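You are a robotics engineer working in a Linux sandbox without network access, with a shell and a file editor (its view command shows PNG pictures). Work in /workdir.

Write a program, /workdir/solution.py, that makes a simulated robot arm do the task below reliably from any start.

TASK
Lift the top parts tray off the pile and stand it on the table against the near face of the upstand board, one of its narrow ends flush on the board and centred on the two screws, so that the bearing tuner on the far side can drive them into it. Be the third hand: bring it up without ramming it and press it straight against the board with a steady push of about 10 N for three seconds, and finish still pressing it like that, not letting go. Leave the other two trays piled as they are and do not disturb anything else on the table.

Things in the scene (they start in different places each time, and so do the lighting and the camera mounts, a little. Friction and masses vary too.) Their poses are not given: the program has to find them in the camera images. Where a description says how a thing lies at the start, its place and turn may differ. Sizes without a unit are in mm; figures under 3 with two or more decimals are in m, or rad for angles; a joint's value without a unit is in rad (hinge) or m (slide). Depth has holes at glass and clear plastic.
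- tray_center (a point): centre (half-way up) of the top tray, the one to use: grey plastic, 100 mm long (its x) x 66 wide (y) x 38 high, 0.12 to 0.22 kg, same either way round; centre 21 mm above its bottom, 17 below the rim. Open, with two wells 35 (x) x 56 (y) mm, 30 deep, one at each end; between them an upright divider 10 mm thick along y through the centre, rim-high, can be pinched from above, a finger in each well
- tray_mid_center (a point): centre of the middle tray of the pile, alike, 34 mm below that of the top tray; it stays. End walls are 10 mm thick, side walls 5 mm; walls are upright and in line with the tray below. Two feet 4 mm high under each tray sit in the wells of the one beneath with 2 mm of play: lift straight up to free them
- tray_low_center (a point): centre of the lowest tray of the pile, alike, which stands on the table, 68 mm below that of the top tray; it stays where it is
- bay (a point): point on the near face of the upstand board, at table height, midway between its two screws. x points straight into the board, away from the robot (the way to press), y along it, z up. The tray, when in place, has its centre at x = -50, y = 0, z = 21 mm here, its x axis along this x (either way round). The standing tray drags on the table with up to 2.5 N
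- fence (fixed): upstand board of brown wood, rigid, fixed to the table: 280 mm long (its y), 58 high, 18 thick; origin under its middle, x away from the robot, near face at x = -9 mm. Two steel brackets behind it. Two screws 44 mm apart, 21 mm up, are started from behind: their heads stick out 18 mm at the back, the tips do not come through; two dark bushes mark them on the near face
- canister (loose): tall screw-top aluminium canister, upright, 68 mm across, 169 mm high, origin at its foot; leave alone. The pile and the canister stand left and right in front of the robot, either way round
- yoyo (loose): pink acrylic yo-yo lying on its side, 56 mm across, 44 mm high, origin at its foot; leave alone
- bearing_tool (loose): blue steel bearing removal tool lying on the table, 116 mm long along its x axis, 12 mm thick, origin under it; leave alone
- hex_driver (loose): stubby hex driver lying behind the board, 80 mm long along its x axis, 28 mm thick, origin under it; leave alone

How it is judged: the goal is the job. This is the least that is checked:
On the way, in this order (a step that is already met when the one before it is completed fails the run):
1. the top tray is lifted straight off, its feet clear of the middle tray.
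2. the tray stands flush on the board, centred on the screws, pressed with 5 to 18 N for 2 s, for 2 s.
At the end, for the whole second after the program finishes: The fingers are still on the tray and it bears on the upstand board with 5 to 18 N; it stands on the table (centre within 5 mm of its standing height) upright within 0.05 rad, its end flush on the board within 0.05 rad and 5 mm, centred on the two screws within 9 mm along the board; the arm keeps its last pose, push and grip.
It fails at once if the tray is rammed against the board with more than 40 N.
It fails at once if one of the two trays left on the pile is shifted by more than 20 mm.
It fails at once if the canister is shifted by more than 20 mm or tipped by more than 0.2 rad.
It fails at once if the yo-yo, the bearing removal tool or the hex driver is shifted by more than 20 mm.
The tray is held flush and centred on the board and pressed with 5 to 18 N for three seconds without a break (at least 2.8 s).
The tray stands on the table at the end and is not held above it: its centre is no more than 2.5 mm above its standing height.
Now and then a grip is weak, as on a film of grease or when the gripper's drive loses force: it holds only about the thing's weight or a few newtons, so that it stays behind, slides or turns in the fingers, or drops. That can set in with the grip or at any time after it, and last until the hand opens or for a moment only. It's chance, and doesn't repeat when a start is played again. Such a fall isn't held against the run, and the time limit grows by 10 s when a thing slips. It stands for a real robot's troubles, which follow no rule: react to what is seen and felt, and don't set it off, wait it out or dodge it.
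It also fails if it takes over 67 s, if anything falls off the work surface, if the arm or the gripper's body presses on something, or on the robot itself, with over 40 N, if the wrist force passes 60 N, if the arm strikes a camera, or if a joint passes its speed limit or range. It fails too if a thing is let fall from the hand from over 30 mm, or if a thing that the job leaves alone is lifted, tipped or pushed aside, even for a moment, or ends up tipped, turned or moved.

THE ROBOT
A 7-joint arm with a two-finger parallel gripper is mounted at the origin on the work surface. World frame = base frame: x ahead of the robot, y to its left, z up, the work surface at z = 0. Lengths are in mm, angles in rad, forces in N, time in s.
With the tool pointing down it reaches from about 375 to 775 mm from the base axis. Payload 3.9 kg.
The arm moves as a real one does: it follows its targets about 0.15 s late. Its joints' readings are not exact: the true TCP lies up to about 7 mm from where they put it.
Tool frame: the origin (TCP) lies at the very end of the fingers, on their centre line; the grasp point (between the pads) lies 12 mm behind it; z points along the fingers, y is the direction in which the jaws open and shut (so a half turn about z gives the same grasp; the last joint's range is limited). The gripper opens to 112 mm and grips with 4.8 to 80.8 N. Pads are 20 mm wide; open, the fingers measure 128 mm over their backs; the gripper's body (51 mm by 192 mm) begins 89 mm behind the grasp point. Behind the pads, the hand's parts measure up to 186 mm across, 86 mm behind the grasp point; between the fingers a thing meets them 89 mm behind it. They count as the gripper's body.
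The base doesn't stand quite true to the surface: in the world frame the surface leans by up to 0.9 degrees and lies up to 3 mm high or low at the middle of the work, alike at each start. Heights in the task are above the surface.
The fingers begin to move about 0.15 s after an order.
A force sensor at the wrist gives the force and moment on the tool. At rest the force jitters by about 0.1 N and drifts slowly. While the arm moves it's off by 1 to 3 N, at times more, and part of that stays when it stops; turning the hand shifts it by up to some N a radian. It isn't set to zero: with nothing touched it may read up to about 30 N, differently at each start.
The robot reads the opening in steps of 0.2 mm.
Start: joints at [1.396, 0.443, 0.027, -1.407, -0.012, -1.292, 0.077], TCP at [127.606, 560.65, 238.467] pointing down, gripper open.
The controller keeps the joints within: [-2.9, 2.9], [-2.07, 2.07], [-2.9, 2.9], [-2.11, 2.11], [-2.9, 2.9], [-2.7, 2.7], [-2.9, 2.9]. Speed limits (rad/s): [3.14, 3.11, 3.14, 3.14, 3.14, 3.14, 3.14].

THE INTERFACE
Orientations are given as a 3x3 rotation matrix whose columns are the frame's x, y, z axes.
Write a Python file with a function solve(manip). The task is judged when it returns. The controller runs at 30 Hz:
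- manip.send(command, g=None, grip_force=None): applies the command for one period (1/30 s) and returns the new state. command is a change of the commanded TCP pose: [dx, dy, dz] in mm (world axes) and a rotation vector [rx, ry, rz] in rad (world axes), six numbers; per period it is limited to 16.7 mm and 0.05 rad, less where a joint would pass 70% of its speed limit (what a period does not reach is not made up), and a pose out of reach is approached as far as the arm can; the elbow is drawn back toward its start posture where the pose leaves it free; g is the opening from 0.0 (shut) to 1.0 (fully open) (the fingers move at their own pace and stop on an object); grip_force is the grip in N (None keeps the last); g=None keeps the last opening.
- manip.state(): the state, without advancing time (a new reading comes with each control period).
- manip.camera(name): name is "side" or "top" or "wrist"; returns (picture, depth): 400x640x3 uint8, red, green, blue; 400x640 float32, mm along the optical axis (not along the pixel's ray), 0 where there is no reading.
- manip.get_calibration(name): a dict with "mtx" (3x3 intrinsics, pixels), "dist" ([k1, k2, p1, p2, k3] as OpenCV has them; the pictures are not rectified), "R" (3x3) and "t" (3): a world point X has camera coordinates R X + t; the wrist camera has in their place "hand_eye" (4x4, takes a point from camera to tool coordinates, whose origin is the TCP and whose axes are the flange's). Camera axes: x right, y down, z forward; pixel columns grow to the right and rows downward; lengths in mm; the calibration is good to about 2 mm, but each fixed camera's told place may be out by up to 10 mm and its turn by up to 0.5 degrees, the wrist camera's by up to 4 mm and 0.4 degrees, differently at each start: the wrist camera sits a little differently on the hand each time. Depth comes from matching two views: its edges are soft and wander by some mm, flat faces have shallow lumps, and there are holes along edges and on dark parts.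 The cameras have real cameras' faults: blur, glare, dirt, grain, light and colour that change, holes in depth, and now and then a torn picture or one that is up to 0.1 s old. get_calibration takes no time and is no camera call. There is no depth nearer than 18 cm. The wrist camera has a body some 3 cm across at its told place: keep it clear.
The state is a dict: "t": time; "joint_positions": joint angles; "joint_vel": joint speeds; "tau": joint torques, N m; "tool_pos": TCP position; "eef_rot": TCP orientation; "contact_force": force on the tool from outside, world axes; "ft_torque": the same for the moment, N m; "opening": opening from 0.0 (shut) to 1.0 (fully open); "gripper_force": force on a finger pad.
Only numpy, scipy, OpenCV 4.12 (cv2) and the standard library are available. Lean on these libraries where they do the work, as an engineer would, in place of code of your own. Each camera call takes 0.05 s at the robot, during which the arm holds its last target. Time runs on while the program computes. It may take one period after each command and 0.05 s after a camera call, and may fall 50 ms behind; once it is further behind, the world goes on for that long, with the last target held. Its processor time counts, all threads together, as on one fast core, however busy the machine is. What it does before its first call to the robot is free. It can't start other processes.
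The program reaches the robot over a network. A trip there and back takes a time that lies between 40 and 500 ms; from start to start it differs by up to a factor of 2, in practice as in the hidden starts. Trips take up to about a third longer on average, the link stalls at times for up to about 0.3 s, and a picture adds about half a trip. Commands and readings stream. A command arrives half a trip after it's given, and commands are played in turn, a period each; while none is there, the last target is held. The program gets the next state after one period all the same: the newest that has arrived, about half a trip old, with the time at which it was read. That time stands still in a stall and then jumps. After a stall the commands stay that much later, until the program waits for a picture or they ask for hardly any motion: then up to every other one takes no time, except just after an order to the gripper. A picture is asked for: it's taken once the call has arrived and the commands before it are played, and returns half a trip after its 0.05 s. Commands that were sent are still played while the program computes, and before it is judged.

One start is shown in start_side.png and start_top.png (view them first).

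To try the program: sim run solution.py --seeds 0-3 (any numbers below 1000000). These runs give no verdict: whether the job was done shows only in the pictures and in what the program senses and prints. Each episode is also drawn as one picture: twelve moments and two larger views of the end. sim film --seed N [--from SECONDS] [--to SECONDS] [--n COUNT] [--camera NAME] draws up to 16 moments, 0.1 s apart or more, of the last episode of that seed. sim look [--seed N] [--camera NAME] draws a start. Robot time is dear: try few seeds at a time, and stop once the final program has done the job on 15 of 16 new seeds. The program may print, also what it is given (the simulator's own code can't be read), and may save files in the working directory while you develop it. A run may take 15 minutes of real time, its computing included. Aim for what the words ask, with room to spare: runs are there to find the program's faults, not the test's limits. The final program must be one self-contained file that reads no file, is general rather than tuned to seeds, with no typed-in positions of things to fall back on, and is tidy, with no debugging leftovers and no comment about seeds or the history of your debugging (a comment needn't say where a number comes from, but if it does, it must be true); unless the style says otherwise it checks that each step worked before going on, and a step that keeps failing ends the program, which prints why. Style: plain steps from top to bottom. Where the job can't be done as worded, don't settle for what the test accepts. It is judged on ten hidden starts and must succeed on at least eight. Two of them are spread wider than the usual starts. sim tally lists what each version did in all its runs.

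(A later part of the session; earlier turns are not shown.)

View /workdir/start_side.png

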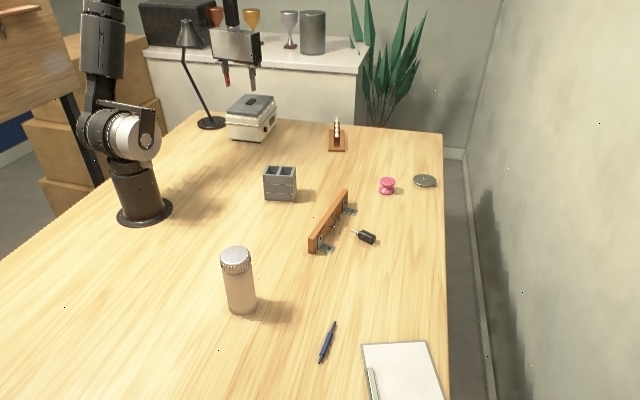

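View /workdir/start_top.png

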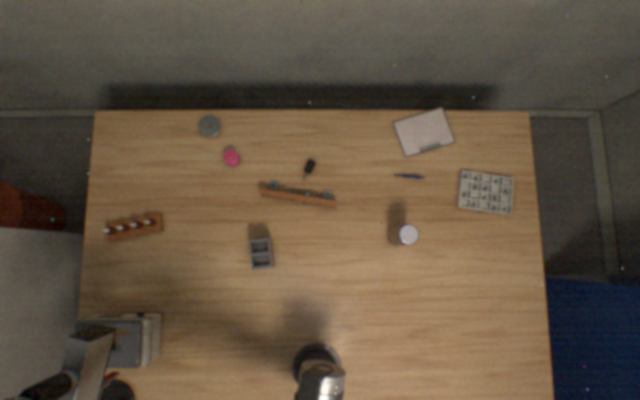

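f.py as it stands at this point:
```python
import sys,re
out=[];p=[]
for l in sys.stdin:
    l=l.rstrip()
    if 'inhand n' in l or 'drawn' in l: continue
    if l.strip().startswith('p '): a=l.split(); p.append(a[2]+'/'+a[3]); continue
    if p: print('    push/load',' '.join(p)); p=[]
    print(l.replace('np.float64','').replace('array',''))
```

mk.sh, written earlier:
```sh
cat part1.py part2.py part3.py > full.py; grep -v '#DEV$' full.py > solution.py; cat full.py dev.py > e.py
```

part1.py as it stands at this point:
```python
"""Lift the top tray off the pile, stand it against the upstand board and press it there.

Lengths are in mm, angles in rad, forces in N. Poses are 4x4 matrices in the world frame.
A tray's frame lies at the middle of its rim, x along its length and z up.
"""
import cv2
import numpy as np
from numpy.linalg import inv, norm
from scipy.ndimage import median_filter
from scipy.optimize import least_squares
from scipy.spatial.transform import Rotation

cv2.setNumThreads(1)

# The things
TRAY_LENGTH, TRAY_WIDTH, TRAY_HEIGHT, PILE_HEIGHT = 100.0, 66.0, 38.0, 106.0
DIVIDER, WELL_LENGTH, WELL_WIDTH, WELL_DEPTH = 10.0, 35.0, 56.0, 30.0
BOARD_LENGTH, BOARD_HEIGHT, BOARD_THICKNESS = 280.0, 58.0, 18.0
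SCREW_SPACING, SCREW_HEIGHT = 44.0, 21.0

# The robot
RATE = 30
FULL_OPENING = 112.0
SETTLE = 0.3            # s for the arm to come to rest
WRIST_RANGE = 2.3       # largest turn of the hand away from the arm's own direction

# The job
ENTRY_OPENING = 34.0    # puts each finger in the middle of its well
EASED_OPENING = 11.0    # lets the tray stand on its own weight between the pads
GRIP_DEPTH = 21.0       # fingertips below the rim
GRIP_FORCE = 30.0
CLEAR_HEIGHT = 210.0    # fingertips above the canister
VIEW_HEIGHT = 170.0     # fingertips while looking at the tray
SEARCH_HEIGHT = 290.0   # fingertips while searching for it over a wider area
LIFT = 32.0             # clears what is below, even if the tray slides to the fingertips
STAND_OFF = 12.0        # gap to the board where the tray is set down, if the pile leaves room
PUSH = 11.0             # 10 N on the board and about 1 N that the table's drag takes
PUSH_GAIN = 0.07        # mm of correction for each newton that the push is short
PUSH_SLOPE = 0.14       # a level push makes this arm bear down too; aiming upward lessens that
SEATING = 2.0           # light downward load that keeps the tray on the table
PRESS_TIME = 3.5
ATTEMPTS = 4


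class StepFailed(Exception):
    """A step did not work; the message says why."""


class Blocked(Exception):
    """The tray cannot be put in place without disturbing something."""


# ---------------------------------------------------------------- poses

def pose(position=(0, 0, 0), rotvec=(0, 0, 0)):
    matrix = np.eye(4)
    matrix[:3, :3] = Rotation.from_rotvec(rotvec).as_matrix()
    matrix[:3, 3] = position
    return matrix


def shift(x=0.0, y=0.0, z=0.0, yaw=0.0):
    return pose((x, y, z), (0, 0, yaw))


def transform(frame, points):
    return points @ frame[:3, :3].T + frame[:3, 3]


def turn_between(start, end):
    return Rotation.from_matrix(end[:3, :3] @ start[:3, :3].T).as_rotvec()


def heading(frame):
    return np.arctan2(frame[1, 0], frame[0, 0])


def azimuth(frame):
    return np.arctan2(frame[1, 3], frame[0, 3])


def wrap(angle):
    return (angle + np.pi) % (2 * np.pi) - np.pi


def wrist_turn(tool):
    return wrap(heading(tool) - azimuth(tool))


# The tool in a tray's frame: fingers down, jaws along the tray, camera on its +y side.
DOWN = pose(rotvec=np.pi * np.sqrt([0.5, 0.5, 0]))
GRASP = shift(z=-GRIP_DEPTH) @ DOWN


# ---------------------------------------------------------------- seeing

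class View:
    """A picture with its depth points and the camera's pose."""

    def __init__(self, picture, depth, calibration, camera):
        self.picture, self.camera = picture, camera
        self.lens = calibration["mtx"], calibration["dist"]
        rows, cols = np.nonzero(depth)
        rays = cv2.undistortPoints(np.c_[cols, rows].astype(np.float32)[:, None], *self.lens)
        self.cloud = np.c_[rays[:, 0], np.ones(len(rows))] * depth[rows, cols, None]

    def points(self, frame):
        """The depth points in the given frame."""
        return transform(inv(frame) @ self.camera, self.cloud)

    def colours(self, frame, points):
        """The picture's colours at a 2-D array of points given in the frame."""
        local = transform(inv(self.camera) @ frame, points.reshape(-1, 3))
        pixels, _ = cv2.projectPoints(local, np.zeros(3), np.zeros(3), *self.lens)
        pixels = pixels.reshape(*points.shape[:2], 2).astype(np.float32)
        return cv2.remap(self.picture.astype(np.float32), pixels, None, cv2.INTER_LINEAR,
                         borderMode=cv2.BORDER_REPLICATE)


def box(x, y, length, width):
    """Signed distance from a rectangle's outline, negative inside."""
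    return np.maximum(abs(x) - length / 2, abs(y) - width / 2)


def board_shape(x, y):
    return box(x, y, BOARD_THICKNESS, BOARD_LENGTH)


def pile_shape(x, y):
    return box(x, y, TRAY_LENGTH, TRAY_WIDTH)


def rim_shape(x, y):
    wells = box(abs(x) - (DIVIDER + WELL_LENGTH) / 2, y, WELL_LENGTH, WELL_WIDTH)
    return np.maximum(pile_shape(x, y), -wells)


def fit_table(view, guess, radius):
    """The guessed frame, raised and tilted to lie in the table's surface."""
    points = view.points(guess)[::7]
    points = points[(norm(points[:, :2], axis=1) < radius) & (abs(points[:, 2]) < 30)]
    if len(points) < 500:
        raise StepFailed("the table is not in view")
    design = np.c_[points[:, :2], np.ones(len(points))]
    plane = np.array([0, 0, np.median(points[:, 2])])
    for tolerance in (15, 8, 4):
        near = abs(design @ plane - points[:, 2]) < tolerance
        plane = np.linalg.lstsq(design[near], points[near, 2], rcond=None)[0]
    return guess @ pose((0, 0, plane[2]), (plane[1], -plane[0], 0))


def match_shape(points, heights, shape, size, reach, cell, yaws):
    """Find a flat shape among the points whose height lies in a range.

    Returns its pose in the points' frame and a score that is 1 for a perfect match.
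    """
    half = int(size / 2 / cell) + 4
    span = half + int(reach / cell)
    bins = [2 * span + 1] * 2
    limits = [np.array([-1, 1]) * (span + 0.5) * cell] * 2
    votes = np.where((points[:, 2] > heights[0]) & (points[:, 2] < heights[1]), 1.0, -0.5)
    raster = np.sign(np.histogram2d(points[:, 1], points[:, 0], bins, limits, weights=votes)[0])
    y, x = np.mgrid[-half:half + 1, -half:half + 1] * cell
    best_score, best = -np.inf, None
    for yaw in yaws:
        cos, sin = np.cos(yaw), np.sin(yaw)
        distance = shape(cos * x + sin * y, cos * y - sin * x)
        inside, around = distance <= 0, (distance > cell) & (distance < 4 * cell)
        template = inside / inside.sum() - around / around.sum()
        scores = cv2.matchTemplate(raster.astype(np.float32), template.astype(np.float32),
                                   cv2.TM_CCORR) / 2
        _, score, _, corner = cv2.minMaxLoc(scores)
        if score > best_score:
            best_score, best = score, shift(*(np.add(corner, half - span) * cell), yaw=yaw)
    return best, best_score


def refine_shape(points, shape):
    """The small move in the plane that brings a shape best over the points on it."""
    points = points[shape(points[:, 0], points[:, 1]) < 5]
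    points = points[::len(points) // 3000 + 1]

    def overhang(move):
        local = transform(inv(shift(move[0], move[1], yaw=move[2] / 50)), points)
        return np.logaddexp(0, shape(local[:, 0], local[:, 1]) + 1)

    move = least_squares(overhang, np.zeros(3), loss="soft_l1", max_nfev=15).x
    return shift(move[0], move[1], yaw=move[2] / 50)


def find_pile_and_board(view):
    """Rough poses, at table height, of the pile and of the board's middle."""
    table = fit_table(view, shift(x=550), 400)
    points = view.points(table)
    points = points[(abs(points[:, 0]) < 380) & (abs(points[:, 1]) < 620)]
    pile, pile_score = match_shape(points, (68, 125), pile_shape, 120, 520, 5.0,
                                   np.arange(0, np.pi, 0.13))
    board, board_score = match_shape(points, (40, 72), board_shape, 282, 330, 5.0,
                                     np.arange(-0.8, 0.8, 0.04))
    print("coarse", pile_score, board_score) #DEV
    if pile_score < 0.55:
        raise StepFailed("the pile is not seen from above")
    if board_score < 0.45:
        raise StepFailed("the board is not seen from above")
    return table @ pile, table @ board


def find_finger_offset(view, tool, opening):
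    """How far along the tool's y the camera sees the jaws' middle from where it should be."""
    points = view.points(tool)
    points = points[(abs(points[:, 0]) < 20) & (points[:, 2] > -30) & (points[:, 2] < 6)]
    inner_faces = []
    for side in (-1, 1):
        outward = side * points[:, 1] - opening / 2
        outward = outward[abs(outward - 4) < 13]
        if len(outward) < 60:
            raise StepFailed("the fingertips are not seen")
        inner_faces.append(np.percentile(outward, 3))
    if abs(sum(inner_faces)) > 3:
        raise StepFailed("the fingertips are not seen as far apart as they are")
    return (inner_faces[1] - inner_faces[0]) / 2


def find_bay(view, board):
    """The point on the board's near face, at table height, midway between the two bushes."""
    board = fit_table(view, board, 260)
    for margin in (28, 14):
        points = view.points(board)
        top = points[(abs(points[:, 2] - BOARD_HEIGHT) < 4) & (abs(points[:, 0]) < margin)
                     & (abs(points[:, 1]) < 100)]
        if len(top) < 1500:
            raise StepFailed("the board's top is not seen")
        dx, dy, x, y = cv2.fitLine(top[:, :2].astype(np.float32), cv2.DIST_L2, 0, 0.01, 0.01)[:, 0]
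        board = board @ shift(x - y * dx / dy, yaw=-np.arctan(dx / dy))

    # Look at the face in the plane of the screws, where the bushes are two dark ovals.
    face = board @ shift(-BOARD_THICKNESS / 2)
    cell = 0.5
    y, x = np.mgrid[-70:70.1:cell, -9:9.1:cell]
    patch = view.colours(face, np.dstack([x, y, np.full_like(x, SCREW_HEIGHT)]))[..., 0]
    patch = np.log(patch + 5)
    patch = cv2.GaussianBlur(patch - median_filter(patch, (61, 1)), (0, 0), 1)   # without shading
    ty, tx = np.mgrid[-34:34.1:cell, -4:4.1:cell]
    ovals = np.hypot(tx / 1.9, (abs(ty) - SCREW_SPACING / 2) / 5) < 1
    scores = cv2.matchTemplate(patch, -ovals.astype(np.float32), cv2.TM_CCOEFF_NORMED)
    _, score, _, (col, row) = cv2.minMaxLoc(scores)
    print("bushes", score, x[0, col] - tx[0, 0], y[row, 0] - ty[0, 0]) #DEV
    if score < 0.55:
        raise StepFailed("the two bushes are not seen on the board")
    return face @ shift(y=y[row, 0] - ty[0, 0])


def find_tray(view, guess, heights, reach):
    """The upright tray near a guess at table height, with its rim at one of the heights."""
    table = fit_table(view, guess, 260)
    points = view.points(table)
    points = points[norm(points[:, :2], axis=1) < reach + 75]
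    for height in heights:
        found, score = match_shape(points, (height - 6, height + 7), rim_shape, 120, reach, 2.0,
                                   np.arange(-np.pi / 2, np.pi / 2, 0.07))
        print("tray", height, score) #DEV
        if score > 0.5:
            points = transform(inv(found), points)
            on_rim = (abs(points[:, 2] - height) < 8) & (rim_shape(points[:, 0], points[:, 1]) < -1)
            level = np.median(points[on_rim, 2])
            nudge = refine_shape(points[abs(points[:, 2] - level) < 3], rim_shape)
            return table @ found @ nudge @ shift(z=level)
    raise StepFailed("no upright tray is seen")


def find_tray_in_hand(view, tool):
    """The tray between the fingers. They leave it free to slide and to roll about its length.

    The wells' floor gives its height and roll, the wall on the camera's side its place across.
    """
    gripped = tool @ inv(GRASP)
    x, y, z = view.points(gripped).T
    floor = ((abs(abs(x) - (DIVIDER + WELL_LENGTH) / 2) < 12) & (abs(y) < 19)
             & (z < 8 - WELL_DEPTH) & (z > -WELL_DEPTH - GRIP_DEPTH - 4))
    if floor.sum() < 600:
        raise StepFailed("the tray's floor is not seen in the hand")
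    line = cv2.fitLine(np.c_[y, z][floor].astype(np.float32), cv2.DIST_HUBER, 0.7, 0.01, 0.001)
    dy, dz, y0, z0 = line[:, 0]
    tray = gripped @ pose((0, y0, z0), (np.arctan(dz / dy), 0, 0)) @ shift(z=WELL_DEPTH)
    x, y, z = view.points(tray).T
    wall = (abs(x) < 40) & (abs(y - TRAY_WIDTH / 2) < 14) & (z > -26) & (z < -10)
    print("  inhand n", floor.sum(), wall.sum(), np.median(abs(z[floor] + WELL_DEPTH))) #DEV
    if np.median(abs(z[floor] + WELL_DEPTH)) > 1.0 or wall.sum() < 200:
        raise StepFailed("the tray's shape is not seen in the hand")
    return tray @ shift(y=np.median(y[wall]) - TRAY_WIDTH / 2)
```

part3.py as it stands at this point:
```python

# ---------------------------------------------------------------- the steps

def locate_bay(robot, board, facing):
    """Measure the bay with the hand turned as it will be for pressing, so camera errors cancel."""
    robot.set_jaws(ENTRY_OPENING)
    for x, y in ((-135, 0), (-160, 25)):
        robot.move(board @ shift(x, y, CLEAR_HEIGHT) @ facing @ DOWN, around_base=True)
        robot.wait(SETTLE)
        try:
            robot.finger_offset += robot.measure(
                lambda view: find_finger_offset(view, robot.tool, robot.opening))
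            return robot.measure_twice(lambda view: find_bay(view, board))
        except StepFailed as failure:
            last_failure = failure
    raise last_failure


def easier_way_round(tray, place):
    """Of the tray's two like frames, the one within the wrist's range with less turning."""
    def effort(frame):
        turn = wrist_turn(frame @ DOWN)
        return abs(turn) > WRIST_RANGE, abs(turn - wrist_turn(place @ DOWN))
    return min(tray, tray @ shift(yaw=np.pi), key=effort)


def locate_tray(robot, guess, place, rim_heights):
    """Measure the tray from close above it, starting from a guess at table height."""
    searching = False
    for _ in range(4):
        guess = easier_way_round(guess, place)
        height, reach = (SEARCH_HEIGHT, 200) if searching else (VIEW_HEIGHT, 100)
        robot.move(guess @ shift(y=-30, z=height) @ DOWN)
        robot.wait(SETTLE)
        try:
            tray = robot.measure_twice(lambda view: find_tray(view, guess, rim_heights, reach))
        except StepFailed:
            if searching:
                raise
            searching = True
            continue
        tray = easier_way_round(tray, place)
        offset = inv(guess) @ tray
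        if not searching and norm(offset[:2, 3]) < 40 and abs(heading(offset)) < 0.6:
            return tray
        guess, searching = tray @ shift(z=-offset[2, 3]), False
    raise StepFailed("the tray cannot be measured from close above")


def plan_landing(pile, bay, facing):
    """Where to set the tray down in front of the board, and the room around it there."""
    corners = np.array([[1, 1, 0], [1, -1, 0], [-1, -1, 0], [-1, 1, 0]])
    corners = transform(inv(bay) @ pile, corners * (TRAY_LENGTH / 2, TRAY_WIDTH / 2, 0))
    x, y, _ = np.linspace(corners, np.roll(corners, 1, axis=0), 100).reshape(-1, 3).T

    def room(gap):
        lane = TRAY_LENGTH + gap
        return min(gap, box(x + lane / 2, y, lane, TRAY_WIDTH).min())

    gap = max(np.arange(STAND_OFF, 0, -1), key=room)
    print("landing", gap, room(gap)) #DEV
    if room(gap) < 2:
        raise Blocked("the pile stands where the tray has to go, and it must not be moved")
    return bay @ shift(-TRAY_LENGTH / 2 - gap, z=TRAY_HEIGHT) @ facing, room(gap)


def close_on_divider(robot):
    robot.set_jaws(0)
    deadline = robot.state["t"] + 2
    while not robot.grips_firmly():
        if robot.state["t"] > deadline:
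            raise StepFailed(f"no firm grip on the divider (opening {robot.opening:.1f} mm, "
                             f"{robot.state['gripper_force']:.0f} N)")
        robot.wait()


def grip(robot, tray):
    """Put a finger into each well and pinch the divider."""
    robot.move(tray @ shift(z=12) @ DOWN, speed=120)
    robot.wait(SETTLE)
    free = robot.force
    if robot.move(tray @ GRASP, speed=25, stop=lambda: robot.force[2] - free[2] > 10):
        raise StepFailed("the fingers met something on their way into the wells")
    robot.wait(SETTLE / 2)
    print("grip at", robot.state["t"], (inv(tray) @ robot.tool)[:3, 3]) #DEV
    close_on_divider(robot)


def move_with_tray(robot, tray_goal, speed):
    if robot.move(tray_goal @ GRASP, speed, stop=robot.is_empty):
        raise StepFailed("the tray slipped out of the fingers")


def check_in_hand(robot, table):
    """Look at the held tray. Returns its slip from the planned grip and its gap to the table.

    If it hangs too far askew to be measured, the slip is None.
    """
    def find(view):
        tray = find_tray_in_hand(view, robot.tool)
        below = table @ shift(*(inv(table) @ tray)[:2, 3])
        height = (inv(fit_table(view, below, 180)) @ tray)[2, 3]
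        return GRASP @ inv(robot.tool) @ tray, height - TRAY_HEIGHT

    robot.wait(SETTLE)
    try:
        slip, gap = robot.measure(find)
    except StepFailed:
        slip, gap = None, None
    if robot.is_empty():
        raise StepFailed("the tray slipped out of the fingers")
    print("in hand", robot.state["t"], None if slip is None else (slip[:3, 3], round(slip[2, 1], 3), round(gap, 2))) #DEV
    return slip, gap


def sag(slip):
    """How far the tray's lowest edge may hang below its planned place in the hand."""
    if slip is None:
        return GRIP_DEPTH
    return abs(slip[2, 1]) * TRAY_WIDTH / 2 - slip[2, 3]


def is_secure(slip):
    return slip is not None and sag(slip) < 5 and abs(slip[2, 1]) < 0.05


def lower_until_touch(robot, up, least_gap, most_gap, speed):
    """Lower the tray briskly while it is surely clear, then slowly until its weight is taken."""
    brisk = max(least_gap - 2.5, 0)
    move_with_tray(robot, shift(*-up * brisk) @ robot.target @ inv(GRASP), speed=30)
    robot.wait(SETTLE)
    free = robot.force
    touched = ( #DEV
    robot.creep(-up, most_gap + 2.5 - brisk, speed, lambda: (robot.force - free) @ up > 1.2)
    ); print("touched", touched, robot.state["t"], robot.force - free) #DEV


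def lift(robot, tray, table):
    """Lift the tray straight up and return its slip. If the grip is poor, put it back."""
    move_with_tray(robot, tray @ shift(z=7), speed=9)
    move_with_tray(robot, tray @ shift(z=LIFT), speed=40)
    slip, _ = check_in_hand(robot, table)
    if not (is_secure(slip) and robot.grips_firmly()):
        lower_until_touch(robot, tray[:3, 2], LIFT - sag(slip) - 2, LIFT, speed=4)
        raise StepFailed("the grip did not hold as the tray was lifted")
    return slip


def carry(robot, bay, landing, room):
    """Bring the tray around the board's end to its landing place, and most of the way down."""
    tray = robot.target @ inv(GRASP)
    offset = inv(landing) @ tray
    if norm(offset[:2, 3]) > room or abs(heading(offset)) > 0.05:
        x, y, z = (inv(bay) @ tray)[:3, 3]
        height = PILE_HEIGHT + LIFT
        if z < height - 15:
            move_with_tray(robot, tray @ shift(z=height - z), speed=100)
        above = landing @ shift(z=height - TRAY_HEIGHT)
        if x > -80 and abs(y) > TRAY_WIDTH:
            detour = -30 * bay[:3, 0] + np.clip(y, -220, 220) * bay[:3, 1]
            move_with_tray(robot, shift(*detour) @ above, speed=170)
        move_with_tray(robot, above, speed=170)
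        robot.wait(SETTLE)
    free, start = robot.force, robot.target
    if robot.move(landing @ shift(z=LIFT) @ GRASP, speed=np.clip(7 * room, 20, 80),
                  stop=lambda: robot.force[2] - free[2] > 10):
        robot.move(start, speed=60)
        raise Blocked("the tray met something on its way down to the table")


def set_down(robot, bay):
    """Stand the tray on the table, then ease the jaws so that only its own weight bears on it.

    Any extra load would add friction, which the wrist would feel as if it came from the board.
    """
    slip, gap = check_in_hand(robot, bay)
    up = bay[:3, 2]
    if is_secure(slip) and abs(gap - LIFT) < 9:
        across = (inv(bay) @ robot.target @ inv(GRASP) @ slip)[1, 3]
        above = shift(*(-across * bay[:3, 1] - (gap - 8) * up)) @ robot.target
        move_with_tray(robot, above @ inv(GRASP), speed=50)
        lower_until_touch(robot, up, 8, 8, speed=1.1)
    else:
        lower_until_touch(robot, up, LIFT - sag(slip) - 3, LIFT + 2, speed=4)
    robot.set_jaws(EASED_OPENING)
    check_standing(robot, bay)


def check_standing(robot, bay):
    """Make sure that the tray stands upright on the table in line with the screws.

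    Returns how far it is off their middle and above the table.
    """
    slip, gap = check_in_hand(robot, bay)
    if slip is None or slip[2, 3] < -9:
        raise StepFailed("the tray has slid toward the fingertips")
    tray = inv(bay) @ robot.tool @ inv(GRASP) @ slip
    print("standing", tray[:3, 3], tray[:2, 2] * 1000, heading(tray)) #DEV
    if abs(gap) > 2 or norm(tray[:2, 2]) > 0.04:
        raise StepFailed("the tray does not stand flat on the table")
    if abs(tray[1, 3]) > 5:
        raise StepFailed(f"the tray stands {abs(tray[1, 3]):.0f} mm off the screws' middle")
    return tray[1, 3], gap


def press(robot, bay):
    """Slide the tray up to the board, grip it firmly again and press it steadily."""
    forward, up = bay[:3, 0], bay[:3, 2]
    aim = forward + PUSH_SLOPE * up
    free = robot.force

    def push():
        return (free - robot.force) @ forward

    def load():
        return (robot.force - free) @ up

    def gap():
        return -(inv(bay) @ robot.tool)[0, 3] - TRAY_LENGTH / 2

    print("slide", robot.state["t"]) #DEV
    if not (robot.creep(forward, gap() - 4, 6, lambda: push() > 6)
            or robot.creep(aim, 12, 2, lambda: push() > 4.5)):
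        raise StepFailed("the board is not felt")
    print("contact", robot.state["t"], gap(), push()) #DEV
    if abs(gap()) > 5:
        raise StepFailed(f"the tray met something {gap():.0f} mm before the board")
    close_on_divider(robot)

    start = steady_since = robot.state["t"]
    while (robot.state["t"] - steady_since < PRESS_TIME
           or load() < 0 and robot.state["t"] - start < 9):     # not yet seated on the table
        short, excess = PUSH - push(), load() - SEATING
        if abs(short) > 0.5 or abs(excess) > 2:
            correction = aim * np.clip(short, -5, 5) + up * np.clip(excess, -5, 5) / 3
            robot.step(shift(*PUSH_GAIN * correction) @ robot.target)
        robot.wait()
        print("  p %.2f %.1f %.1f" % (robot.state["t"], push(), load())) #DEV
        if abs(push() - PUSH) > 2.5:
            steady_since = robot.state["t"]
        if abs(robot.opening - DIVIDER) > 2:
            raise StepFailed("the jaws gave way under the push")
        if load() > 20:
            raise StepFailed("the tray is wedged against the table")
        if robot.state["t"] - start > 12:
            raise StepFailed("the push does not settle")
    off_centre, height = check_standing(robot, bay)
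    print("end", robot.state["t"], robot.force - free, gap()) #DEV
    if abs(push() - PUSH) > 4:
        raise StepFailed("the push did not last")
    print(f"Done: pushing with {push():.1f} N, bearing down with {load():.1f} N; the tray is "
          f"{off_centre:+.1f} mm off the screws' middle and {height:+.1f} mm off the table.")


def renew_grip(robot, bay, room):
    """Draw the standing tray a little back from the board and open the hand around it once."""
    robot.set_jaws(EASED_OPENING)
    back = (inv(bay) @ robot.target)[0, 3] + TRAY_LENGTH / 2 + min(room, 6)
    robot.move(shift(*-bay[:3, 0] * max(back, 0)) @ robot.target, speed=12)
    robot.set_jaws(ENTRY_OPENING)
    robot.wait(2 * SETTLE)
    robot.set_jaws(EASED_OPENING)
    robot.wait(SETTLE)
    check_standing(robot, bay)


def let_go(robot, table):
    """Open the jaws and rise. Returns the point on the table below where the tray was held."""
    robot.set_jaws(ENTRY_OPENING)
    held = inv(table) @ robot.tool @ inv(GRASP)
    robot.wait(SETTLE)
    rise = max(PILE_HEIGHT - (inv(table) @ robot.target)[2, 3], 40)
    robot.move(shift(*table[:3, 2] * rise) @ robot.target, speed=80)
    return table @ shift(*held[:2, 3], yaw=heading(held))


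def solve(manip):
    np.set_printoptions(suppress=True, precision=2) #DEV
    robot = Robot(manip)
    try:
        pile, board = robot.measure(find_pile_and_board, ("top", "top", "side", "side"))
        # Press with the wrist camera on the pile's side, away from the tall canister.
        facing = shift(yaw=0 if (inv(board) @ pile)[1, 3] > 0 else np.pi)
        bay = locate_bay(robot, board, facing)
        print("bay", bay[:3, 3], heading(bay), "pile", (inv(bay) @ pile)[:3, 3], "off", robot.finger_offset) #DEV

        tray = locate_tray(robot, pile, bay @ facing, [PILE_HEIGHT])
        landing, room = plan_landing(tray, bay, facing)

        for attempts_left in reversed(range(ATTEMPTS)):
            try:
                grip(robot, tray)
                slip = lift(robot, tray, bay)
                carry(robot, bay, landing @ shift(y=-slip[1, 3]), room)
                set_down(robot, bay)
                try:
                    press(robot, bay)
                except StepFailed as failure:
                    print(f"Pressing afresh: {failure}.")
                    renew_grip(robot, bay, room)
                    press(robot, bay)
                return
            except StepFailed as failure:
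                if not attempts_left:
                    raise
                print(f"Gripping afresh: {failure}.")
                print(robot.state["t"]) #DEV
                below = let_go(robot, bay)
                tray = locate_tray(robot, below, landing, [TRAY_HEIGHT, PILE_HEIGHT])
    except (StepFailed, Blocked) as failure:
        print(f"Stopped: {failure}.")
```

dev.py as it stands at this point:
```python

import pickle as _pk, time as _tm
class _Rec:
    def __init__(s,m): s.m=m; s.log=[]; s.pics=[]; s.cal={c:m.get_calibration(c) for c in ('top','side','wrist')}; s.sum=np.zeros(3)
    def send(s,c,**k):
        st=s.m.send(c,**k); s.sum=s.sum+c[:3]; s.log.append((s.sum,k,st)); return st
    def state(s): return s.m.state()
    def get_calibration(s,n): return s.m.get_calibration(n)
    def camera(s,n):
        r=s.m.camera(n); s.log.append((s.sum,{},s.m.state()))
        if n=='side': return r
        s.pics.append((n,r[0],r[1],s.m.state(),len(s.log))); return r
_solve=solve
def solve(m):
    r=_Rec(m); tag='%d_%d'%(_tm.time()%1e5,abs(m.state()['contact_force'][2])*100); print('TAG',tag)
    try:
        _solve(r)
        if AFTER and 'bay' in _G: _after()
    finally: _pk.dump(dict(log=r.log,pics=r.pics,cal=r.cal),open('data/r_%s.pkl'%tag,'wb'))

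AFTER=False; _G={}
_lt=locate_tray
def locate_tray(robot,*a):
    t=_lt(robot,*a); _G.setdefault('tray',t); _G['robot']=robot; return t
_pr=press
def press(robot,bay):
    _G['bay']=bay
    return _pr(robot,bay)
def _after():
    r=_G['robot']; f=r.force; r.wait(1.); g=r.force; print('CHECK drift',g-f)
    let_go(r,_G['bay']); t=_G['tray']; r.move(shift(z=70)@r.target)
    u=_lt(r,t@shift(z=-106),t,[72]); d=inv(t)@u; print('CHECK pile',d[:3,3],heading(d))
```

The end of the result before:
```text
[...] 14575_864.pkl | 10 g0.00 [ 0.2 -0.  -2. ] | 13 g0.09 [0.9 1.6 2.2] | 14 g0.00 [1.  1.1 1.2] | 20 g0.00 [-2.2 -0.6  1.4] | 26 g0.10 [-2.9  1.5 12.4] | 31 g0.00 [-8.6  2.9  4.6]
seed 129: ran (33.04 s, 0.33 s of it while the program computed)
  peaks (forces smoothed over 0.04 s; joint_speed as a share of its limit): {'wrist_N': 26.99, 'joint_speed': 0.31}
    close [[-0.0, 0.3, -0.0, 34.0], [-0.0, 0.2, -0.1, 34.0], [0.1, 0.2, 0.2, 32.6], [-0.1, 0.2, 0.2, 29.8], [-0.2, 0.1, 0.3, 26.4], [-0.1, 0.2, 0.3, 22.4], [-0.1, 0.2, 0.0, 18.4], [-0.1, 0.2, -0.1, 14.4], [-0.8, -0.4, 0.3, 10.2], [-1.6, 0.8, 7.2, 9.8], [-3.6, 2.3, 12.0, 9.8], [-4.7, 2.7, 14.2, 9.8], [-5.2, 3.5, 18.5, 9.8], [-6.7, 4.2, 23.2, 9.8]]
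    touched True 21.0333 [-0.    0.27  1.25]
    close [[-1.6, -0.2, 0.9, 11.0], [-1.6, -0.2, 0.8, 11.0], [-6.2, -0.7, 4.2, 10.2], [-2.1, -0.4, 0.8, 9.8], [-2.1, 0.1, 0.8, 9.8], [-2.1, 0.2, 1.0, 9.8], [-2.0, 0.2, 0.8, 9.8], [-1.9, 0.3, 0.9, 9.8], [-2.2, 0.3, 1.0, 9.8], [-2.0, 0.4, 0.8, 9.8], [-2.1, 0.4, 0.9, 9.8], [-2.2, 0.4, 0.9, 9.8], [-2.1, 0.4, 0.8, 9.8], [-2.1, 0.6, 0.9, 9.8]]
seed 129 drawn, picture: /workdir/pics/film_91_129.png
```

```bash
cd /workdir; python3 - <<'E'
def sub(s,a,b,n=1):
    assert s.count(a)==n,(a,s.count(a)); return s.replace(a,b)
s=open('part1.py').read()
s=sub(s,"GRIP_DEPTH = 21.0","GRIP_DEPTH = 20.0")
open('part1.py','w').write(s)
s=open('part3.py').read()
s=sub(s,'''    if robot.move(tray @ GRASP, speed=25, stop=lambda: robot.force[2] - free[2] > 10):
        raise StepFailed("the fingers met something on their way into the wells")
    robot.wait(SETTLE / 2)
''','''    if robot.move(tray @ shift(z=-3) @ GRASP, speed=25, stop=lambda: robot.force[2] - free[2] > 10):
        raise StepFailed("the fingers met something on their way into the wells")
    # Arrive from below: joints that stick as they reverse would press the tray down at lift-off.
    robot.wait()
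    robot.move(tray @ GRASP, speed=6)
    robot.wait(2 * SETTLE)
''')
open('part3.py','w').write(s)
E
sed -i 's/^AFTER=False/AFTER=True/' dev.py; sh mk.sh; sim run e.py --seeds 129,201,206,123 | python3 f.py | grep -E "seed|peaks|push|afresh|Stop|grip at|CHECK pile|in hand 1[2-5]"
```

```text
seed 129: ran (39.11 s, 0.4 s of it while the program computed)
  peaks (forces smoothed over 0.04 s; joint_speed as a share of its limit): {'wrist_N': 11.18, 'joint_speed': 0.32}
    grip at 11.2833 [ -0.33  -0.11 -19.36]
    in hand 14.175 (([-0.  , -0.41, -0.3 ]), (-0.002), (100.25))
    push/load 6.6/1.4 7.3/-0.4 9.0/4.2 9.5/4.1 9.6/3.6 9.7/3.2 9.9/2.7 9.7/2.8 10.2/2.8 10.1/2.7 10.4/2.8 10.7/3.4 10.8/3.1 10.5/3.3 10.7/3.2 10.7/3.3 10.8/3.3 10.6/3.3 10.8/3.5 10.6/3.4
    Done: pushing with 10.7 N, bearing down with 3.5 N; the tray is -0.0 mm off the screws' middle and -0.0 mm off the table.
    CHECK pile [ -0.28  -0.4  -34.05] 0.0010240543490216657
seed 201: ran (38.83 s, 0.37 s of it while the program computed)
  peaks (forces smoothed over 0.04 s; joint_speed as a share of its limit): {'wrist_N': 16.41, 'joint_speed': 0.25}
    grip at 11.5833 [  0.14   0.14 -20.04]
    in hand 14.4167 (([ 0.  , -0.64,  0.22]), (-0.007), (100.88))
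    push/load 6.9/6.0 8.0/2.5 9.1/6.3 9.2/5.7 9.4/5.2 9.6/4.6 9.5/4.2 9.7/3.7 10.1/3.9 9.9/3.3 9.8/2.5 10.1/2.0 10.0/1.4 10.1/1.6 9.8/1.3 9.7/1.3 10.2/0.6 11.3/4.7
    Done: pushing with 11.2 N, bearing down with 4.5 N; the tray is +0.2 mm off the screws' middle and +0.2 mm off the table.
    CHECK pile [  0.15   0.15 -34.04] -0.0003034498585955858
seed 206: ran (42.42 s, 0.52 s of it while the program computed)
  peaks (forces smoothed over 0.04 s; joint_speed as a share of its limit): {'wrist_N': 15.71, 'joint_speed': 0.56}
    grip at 13.125 [ -0.32   0.09 -19.6 ]
    push/load 7.6/-1.8 8.5/-1.4 9.6/-0.3 10.5/1.1 10.5/0.8 10.5/1.0 10.5/1.0 11.0/1.0 10.7/1.0 10.7/0.9 10.7/0.7 10.6/1.0 10.6/0.8 10.8/0.8 10.7/0.9 10.6/0.7
    Done: pushing with 10.6 N, bearing down with 0.9 N; the tray is +0.5 mm off the screws' middle and +0.1 mm off the table.
    CHECK pile [ -0.26   0.09 -34.03] -0.011066395036495076
seed 123: ran (42.27 s, 0.47 s of it while the program computed)
  peaks (forces smoothed over 0.04 s; joint_speed as a share of its limit): {'wrist_N': 11.45, 'joint_speed': 0.24}
    grip at 12.0917 [ -0.12  -0.32 -19.38]
    in hand 14.9667 (([-0.  , -0.85, -0.79]), (0.005), (99.23))
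    push/load 5.8/0.1 8.1/4.0 8.4/3.7 9.5/3.2 9.5/3.0 9.5/3.0 9.6/2.9 9.7/2.8 10.1/2.3 10.1/2.6 10.0/2.5 10.2/2.3 10.4/2.3 10.3/2.2 10.6/2.4 10.6/2.3 10.5/2.1 10.6/2.2 10.4/2.2
    Done: pushing with 10.4 N, bearing down with 2.5 N; the tray is +0.5 mm off the screws' middle and -0.1 mm off the table.
    CHECK pile [  0.06  -0.24 -33.66] -0.0014233196686370638
```

```bash
cd /workdir; sh mk.sh; awk 'length>100' solution.py; grep -c DEV solution.py; sim run solution.py --seeds 300-307 | grep -v "printed:"
```

```text
0
seed 300: ran (46.76 s, 0.33 s of it while the program computed)
  peaks (forces smoothed over 0.04 s; joint_speed as a share of its limit): {'wrist_N': 10.62, 'joint_speed': 0.34}
    Pressing afresh: no firm grip on the divider (opening 10.0 mm, 5 N).
    Done: pushing with 10.6 N, bearing down with 2.2 N; the tray is +0.8 mm off the screws' middle and +0.0 mm off the table.
seed 301: ran (33.99 s, 0.34 s of it while the program computed)
  peaks (forces smoothed over 0.04 s; joint_speed as a share of its limit): {'wrist_N': 14.62, 'joint_speed': 0.41}
    Done: pushing with 10.5 N, bearing down with 0.5 N; the tray is +0.3 mm off the screws' middle and -0.0 mm off the table.
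seed 302: ran (35.33 s, 0.39 s of it while the program computed)
  peaks (forces smoothed over 0.04 s; joint_speed as a share of its limit): {'wrist_N': 11.39, 'joint_speed': 0.32}
    Done: pushing with 9.6 N, bearing down with 2.5 N; the tray is +0.4 mm off the screws' middle and +0.1 mm off the table.
seed 303: ran (36.62 s, 0.31 s of it while the program computed)
  peaks (forces smoothed over 0.04 s; joint_speed as a share of its limit): {'wrist_N': 10.91, 'joint_speed': 0.16}
    Done: pushing with 10.4 N, bearing down with 3.0 N; the tray is +0.5 mm off the screws' middle and -0.1 mm off the table.
seed 304: ran (33.96 s, 0.18 s of it while the program computed)
  peaks (forces smoothed over 0.04 s; joint_speed as a share of its limit): {'wrist_N': 11.07, 'joint_speed': 0.59}
    Done: pushing with 10.4 N, bearing down with 2.7 N; the tray is +0.5 mm off the screws' middle and +0.2 mm off the table.
seed 305: ran (32.62 s, 0.2 s of it while the program computed)
  peaks (forces smoothed over 0.04 s; joint_speed as a share of its limit): {'wrist_N': 11.18, 'joint_speed': 0.38}
    Done: pushing with 10.5 N, bearing down with 3.3 N; the tray is +0.3 mm off the screws' middle and -0.0 mm off the table.
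seed 306: ran (44.11 s, 0.19 s of it while the program computed)
  peaks (forces smoothed over 0.04 s; joint_speed as a share of its limit): {'wrist_N': 11.17, 'joint_speed': 0.46}
    Pressing afresh: no firm grip on the divider (opening 10.0 mm, 4 N).
    Done: pushing with 10.2 N, bearing down with 2.1 N; the tray is +1.2 mm off the screws' middle and +0.1 mm off the table.
seed 307: ran (44.51 s, 0.33 s of it while the program computed)
  peaks (forces smoothed over 0.04 s; joint_speed as a share of its limit): {'wrist_N': 21.29, 'joint_speed': 0.55}
    Gripping afresh: the tray slipped out of the fingers.
    Done: pushing with 10.6 N, bearing down with 1.9 N; the tray is +0.6 mm off the screws' middle and +0.0 mm off the table.
seed 300 drawn, picture: /workdir/pics/film_103_300.png
seed 301 drawn, picture: /workdir/pics/film_103_301.png
seed 302 drawn, picture: /workdir/pics/film_103_302.png
seed 303 drawn, picture: /workdir/pics/film_103_303.png
seed 304 drawn, picture: /workdir/pics/film_103_304.png
seed 305 drawn, picture: /workdir/pics/film_103_305.png
seed 306 drawn, picture: /workdir/pics/film_103_306.png
seed 307 drawn, picture: /workdir/pics/film_103_307.png
8 run
```

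```bash
cd /workdir; sim run solution.py --seeds 308-315 | grep -v "printed:"; python3 - <<'E'
import cv2,glob,numpy as np
I=[cv2.resize(cv2.imread(sorted(glob.glob('pics/film_*_%d.png'%s))[-1])[675:],None,fx=.55,fy=.55,interpolation=cv2.INTER_AREA) for s in range(300,316)]
cv2.imwrite('v.png',np.vstack([np.hstack(I[i:i+2]) for i in range(0,8,2)])); cv2.imwrite('v2.png',np.vstack([np.hstack(I[i:i+2]) for i in range(8,16,2)]))
E
```

View /workdir/v.png

View /workdir/v2.png

View /workdir/pics/film_103_307.png

```text
seed 308: ran (36.21 s, 0.22 s of it while the program computed)
  peaks (forces smoothed over 0.04 s; joint_speed as a share of its limit): {'wrist_N': 13.69, 'joint_speed': 0.29}
    Done: pushing with 13.5 N, bearing down with 0.7 N; the tray is +0.6 mm off the screws' middle and +0.2 mm off the table.
seed 309: ran (36.24 s, 0.21 s of it while the program computed)
  peaks (forces smoothed over 0.04 s; joint_speed as a share of its limit): {'wrist_N': 11.04, 'joint_speed': 0.29}
    Done: pushing with 10.3 N, bearing down with 0.8 N; the tray is +1.1 mm off the screws' middle and +0.2 mm off the table.
seed 310: ran (41.14 s, 0.44 s of it while the program computed)
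  peaks (forces smoothed over 0.04 s; joint_speed as a share of its limit): {'wrist_N': 11.16, 'joint_speed': 0.58}
    Gripping afresh: the tray slipped out of the fingers.
    Done: pushing with 10.5 N, bearing down with 1.8 N; the tray is +0.2 mm off the screws' middle and +0.2 mm off the table.
seed 311: ran (33.49 s, 0.2 s of it while the program computed)
  peaks (forces smoothed over 0.04 s; joint_speed as a share of its limit): {'wrist_N': 16.14, 'joint_speed': 0.23}
    Done: pushing with 10.5 N, bearing down with 1.5 N; the tray is +0.3 mm off the screws' middle and +0.3 mm off the table.
seed 312: ran (34.87 s, 0.24 s of it while the program computed)
  peaks (forces smoothed over 0.04 s; joint_speed as a share of its limit): {'wrist_N': 12.83, 'joint_speed': 0.45}
    Done: pushing with 12.7 N, bearing down with 0.2 N; the tray is +0.6 mm off the screws' middle and +0.1 mm off the table.
seed 313: ran (34.37 s, 0.18 s of it while the program computed)
  peaks (forces smoothed over 0.04 s; joint_speed as a share of its limit): {'wrist_N': 10.83, 'joint_speed': 0.23}
    Done: pushing with 11.0 N, bearing down with 1.0 N; the tray is +0.5 mm off the screws' middle and -0.1 mm off the table.
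seed 314: ran (34.33 s, 0.18 s of it while the program computed)
  peaks (forces smoothed over 0.04 s; joint_speed as a share of its limit): {'wrist_N': 10.98, 'joint_speed': 0.32}
    Done: pushing with 10.6 N, bearing down with 2.2 N; the tray is +0.5 mm off the screws' middle and +0.2 mm off the table.
seed 315: ran (37.8 s, 0.33 s of it while the program computed)
  peaks (forces smoothed over 0.04 s; joint_speed as a share of its limit): {'wrist_N': 10.66, 'joint_speed': 0.32}
    Done: pushing with 10.3 N, bearing down with 0.2 N; the tray is +0.8 mm off the screws' middle and +0.3 mm off the table.
seed 308 drawn, picture: /workdir/pics/film_111_308.png
seed 309 drawn, picture: /workdir/pics/film_111_309.png
seed 310 drawn, picture: /workdir/pics/film_111_310.png
seed 311 drawn, picture: /workdir/pics/film_111_311.png
seed 312 drawn, picture: /workdir/pics/film_111_312.png
seed 313 drawn, picture: /workdir/pics/film_111_313.png
seed 314 drawn, picture: /workdir/pics/film_111_314.png
seed 315 drawn, picture: /workdir/pics/film_111_315.png
8 run
```

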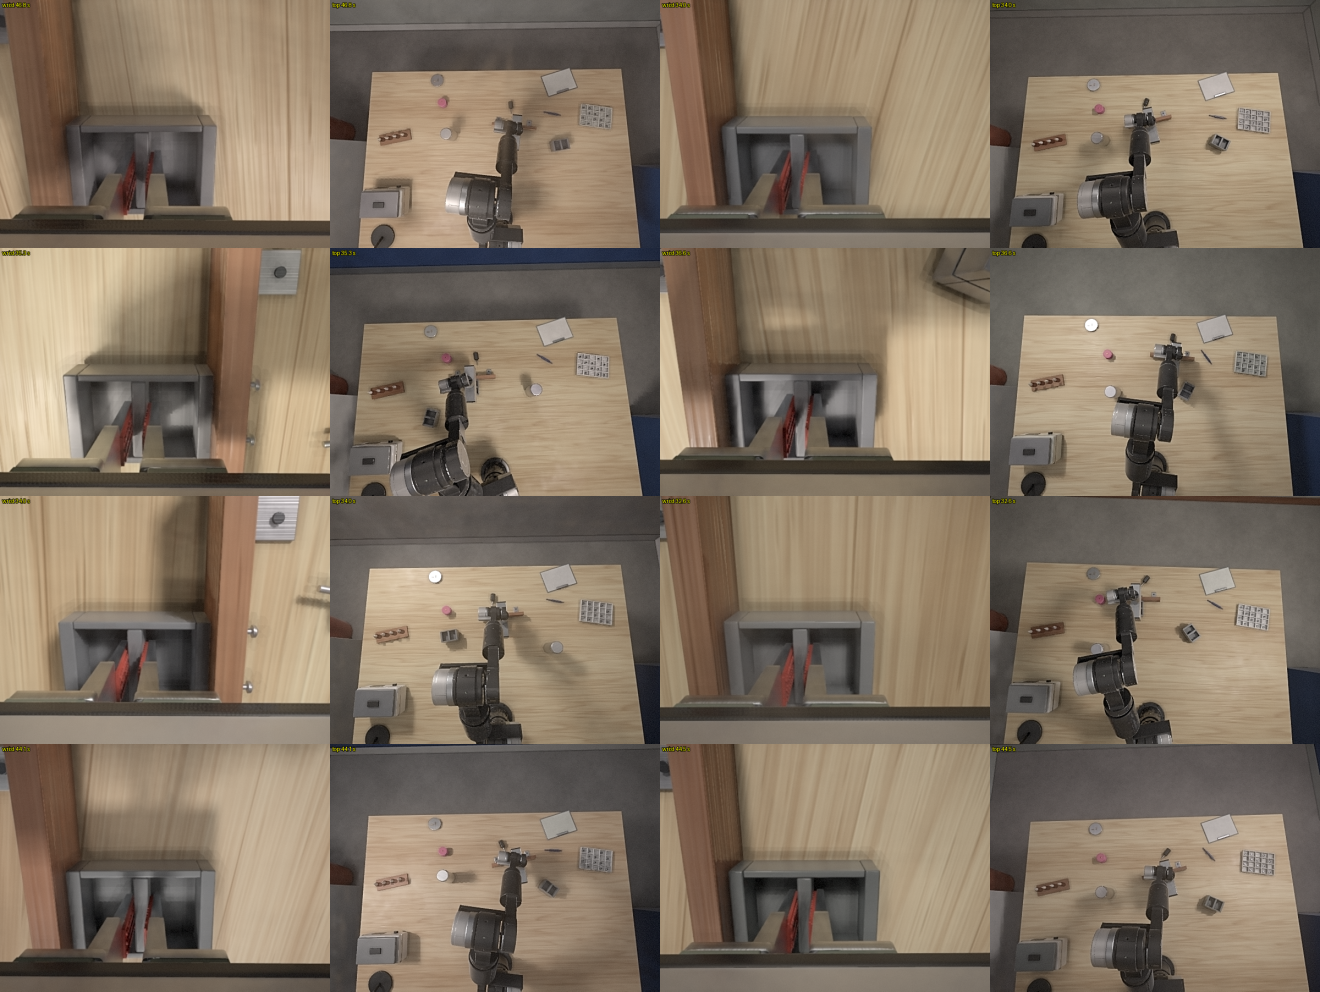

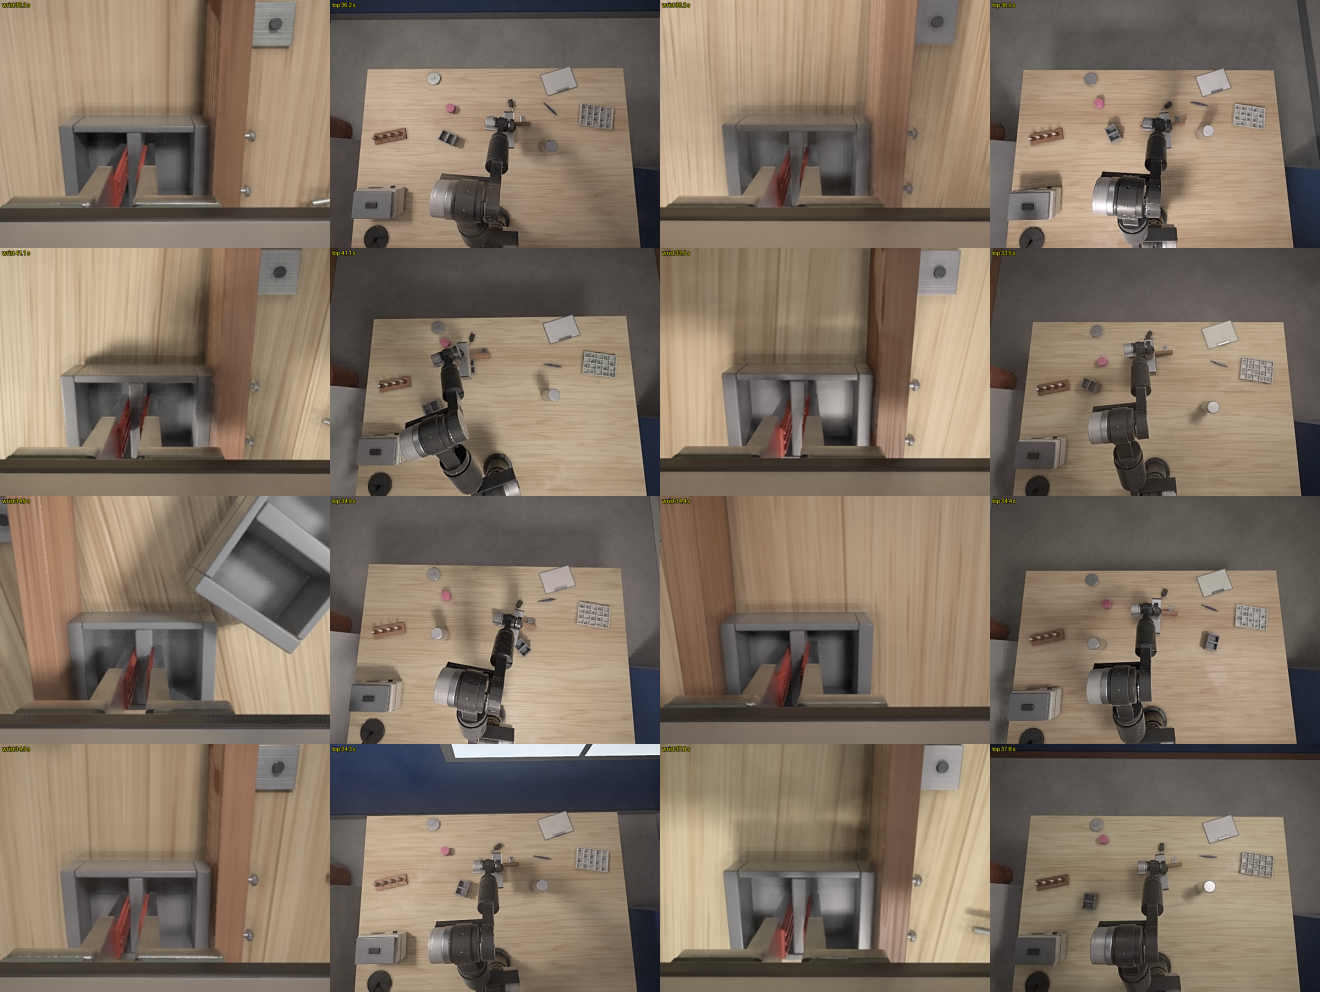

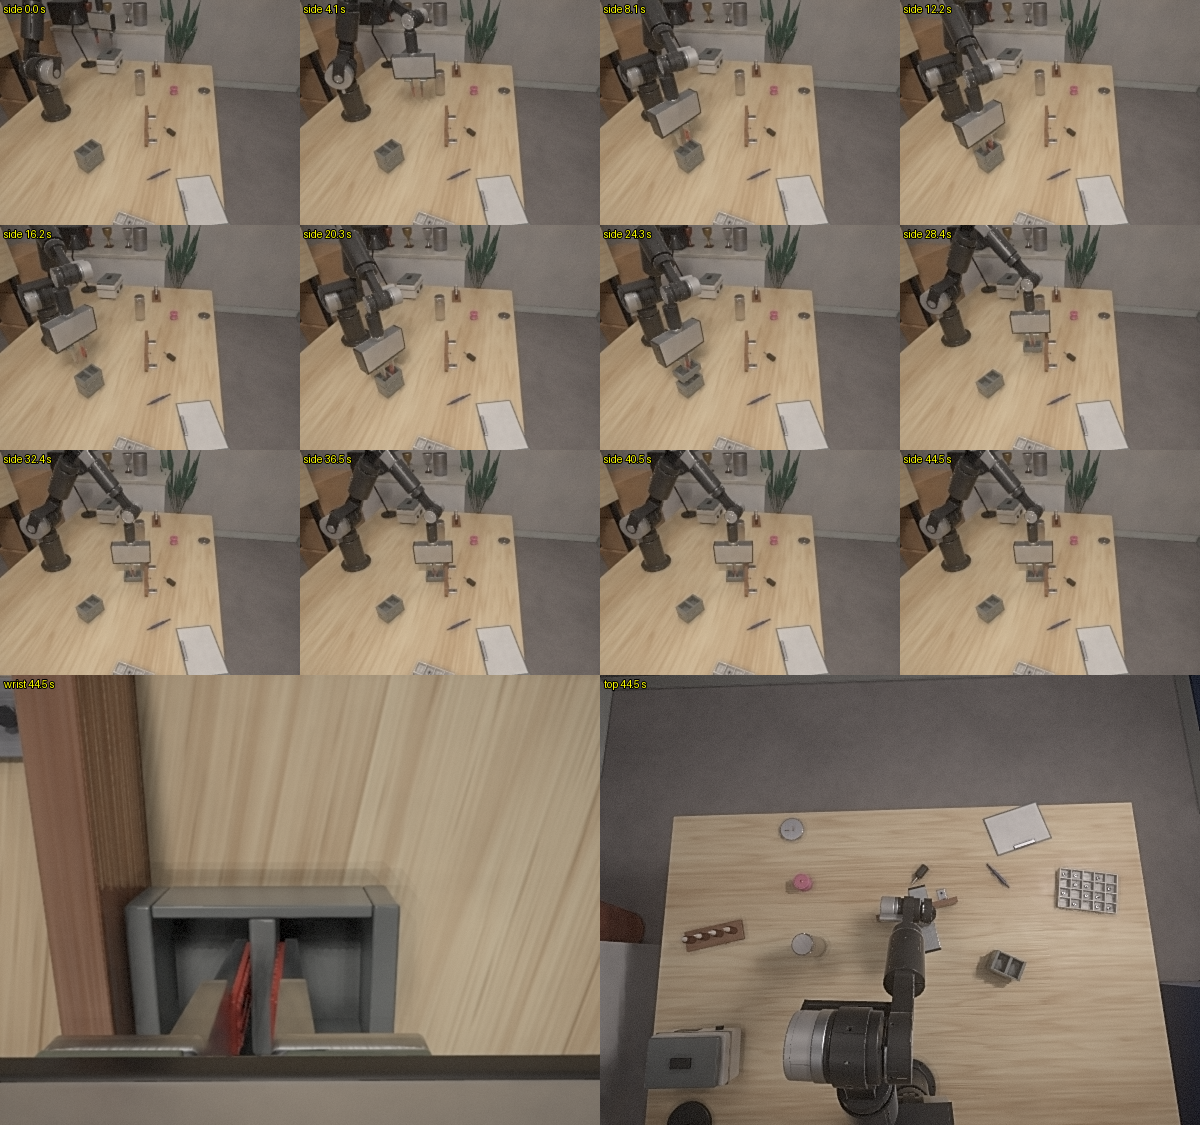

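```bash
cd /workdir; sim film --seed 312 --from 14 --to 24 --n 9 --camera wrist; sim tally | tail -25
```

```text
picture: /workdir/pics/part_1_312.png
versions 1-6: 21 runs
version 7, e.py: 4 runs, on seeds 8,11,14-15; peak wrist force 20 N, highest fall 0 mm, largest shift of a thing to be left alone 1 mm
version 8, e2.py: 4 runs, on seeds 16-19; peak wrist force 36 N, highest fall 23 mm, largest shift of a thing to be left alone 44 mm
version 9, e3.py: 40 runs, on seeds 100-139; peak wrist force 0 N, highest fall 0 mm, largest shift of a thing to be left alone 0 mm
version 10, e.py: 5 runs, on seeds 10,16,112,123,129; peak wrist force 25 N, highest fall 0 mm, largest shift of a thing to be left alone 0 mm
version 11, solution.py: 8 runs, on seeds 200-207; peak wrist force 19 N, highest fall 0 mm, largest shift of a thing to be left alone 1 mm
version 12, e.py: 1 runs, on seeds 206; peak wrist force 16 N, highest fall 0 mm, largest shift of a thing to be left alone 0 mm
version 13, e.py: 2 runs, on seeds 11,206; peak wrist force 17 N, highest fall 0 mm, largest shift of a thing to be left alone 0 mm
version 14, e.py: 3 runs, on seeds 129,201,206; peak wrist force 23 N, highest fall 0 mm, largest shift of a thing to be left alone 0 mm
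version 15, e2.py: 2 runs, on seeds 11,202; peak wrist force 27 N, highest fall 0 mm, largest shift of a thing to be left alone 0 mm
version 16, e2.py: 1 runs, on seeds 129; peak wrist force 27 N, highest fall 0 mm, largest shift of a thing to be left alone 0 mm
version 17, e.py: 4 runs, on seeds 123,129,201,206; peak wrist force 16 N, highest fall 0 mm, largest shift of a thing to be left alone 0 mm
version 18, solution.py as it stands: 16 runs, on seeds 300-315; peak wrist force 21 N, highest fall 0 mm, largest shift of a thing to be left alone 0 mm
```

View /workdir/pics/part_1_312.png

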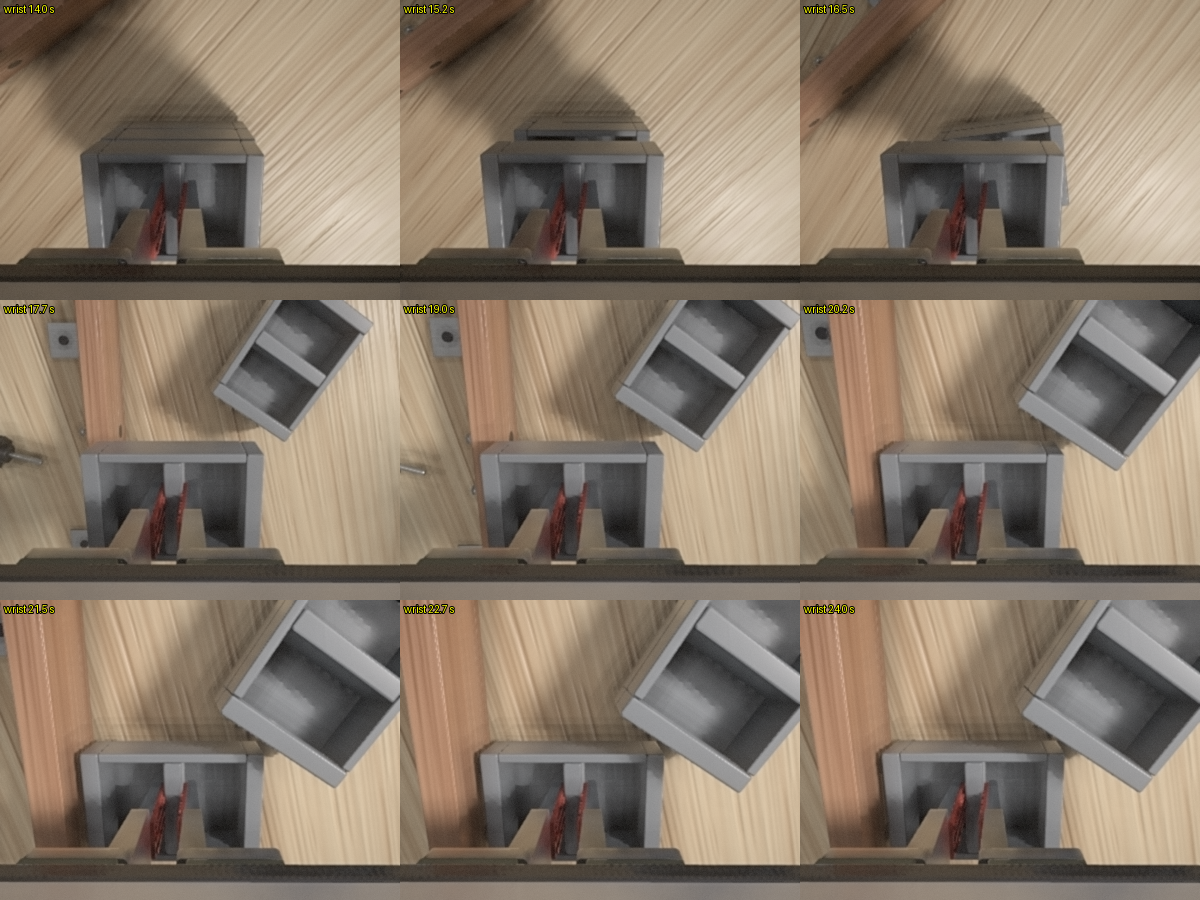

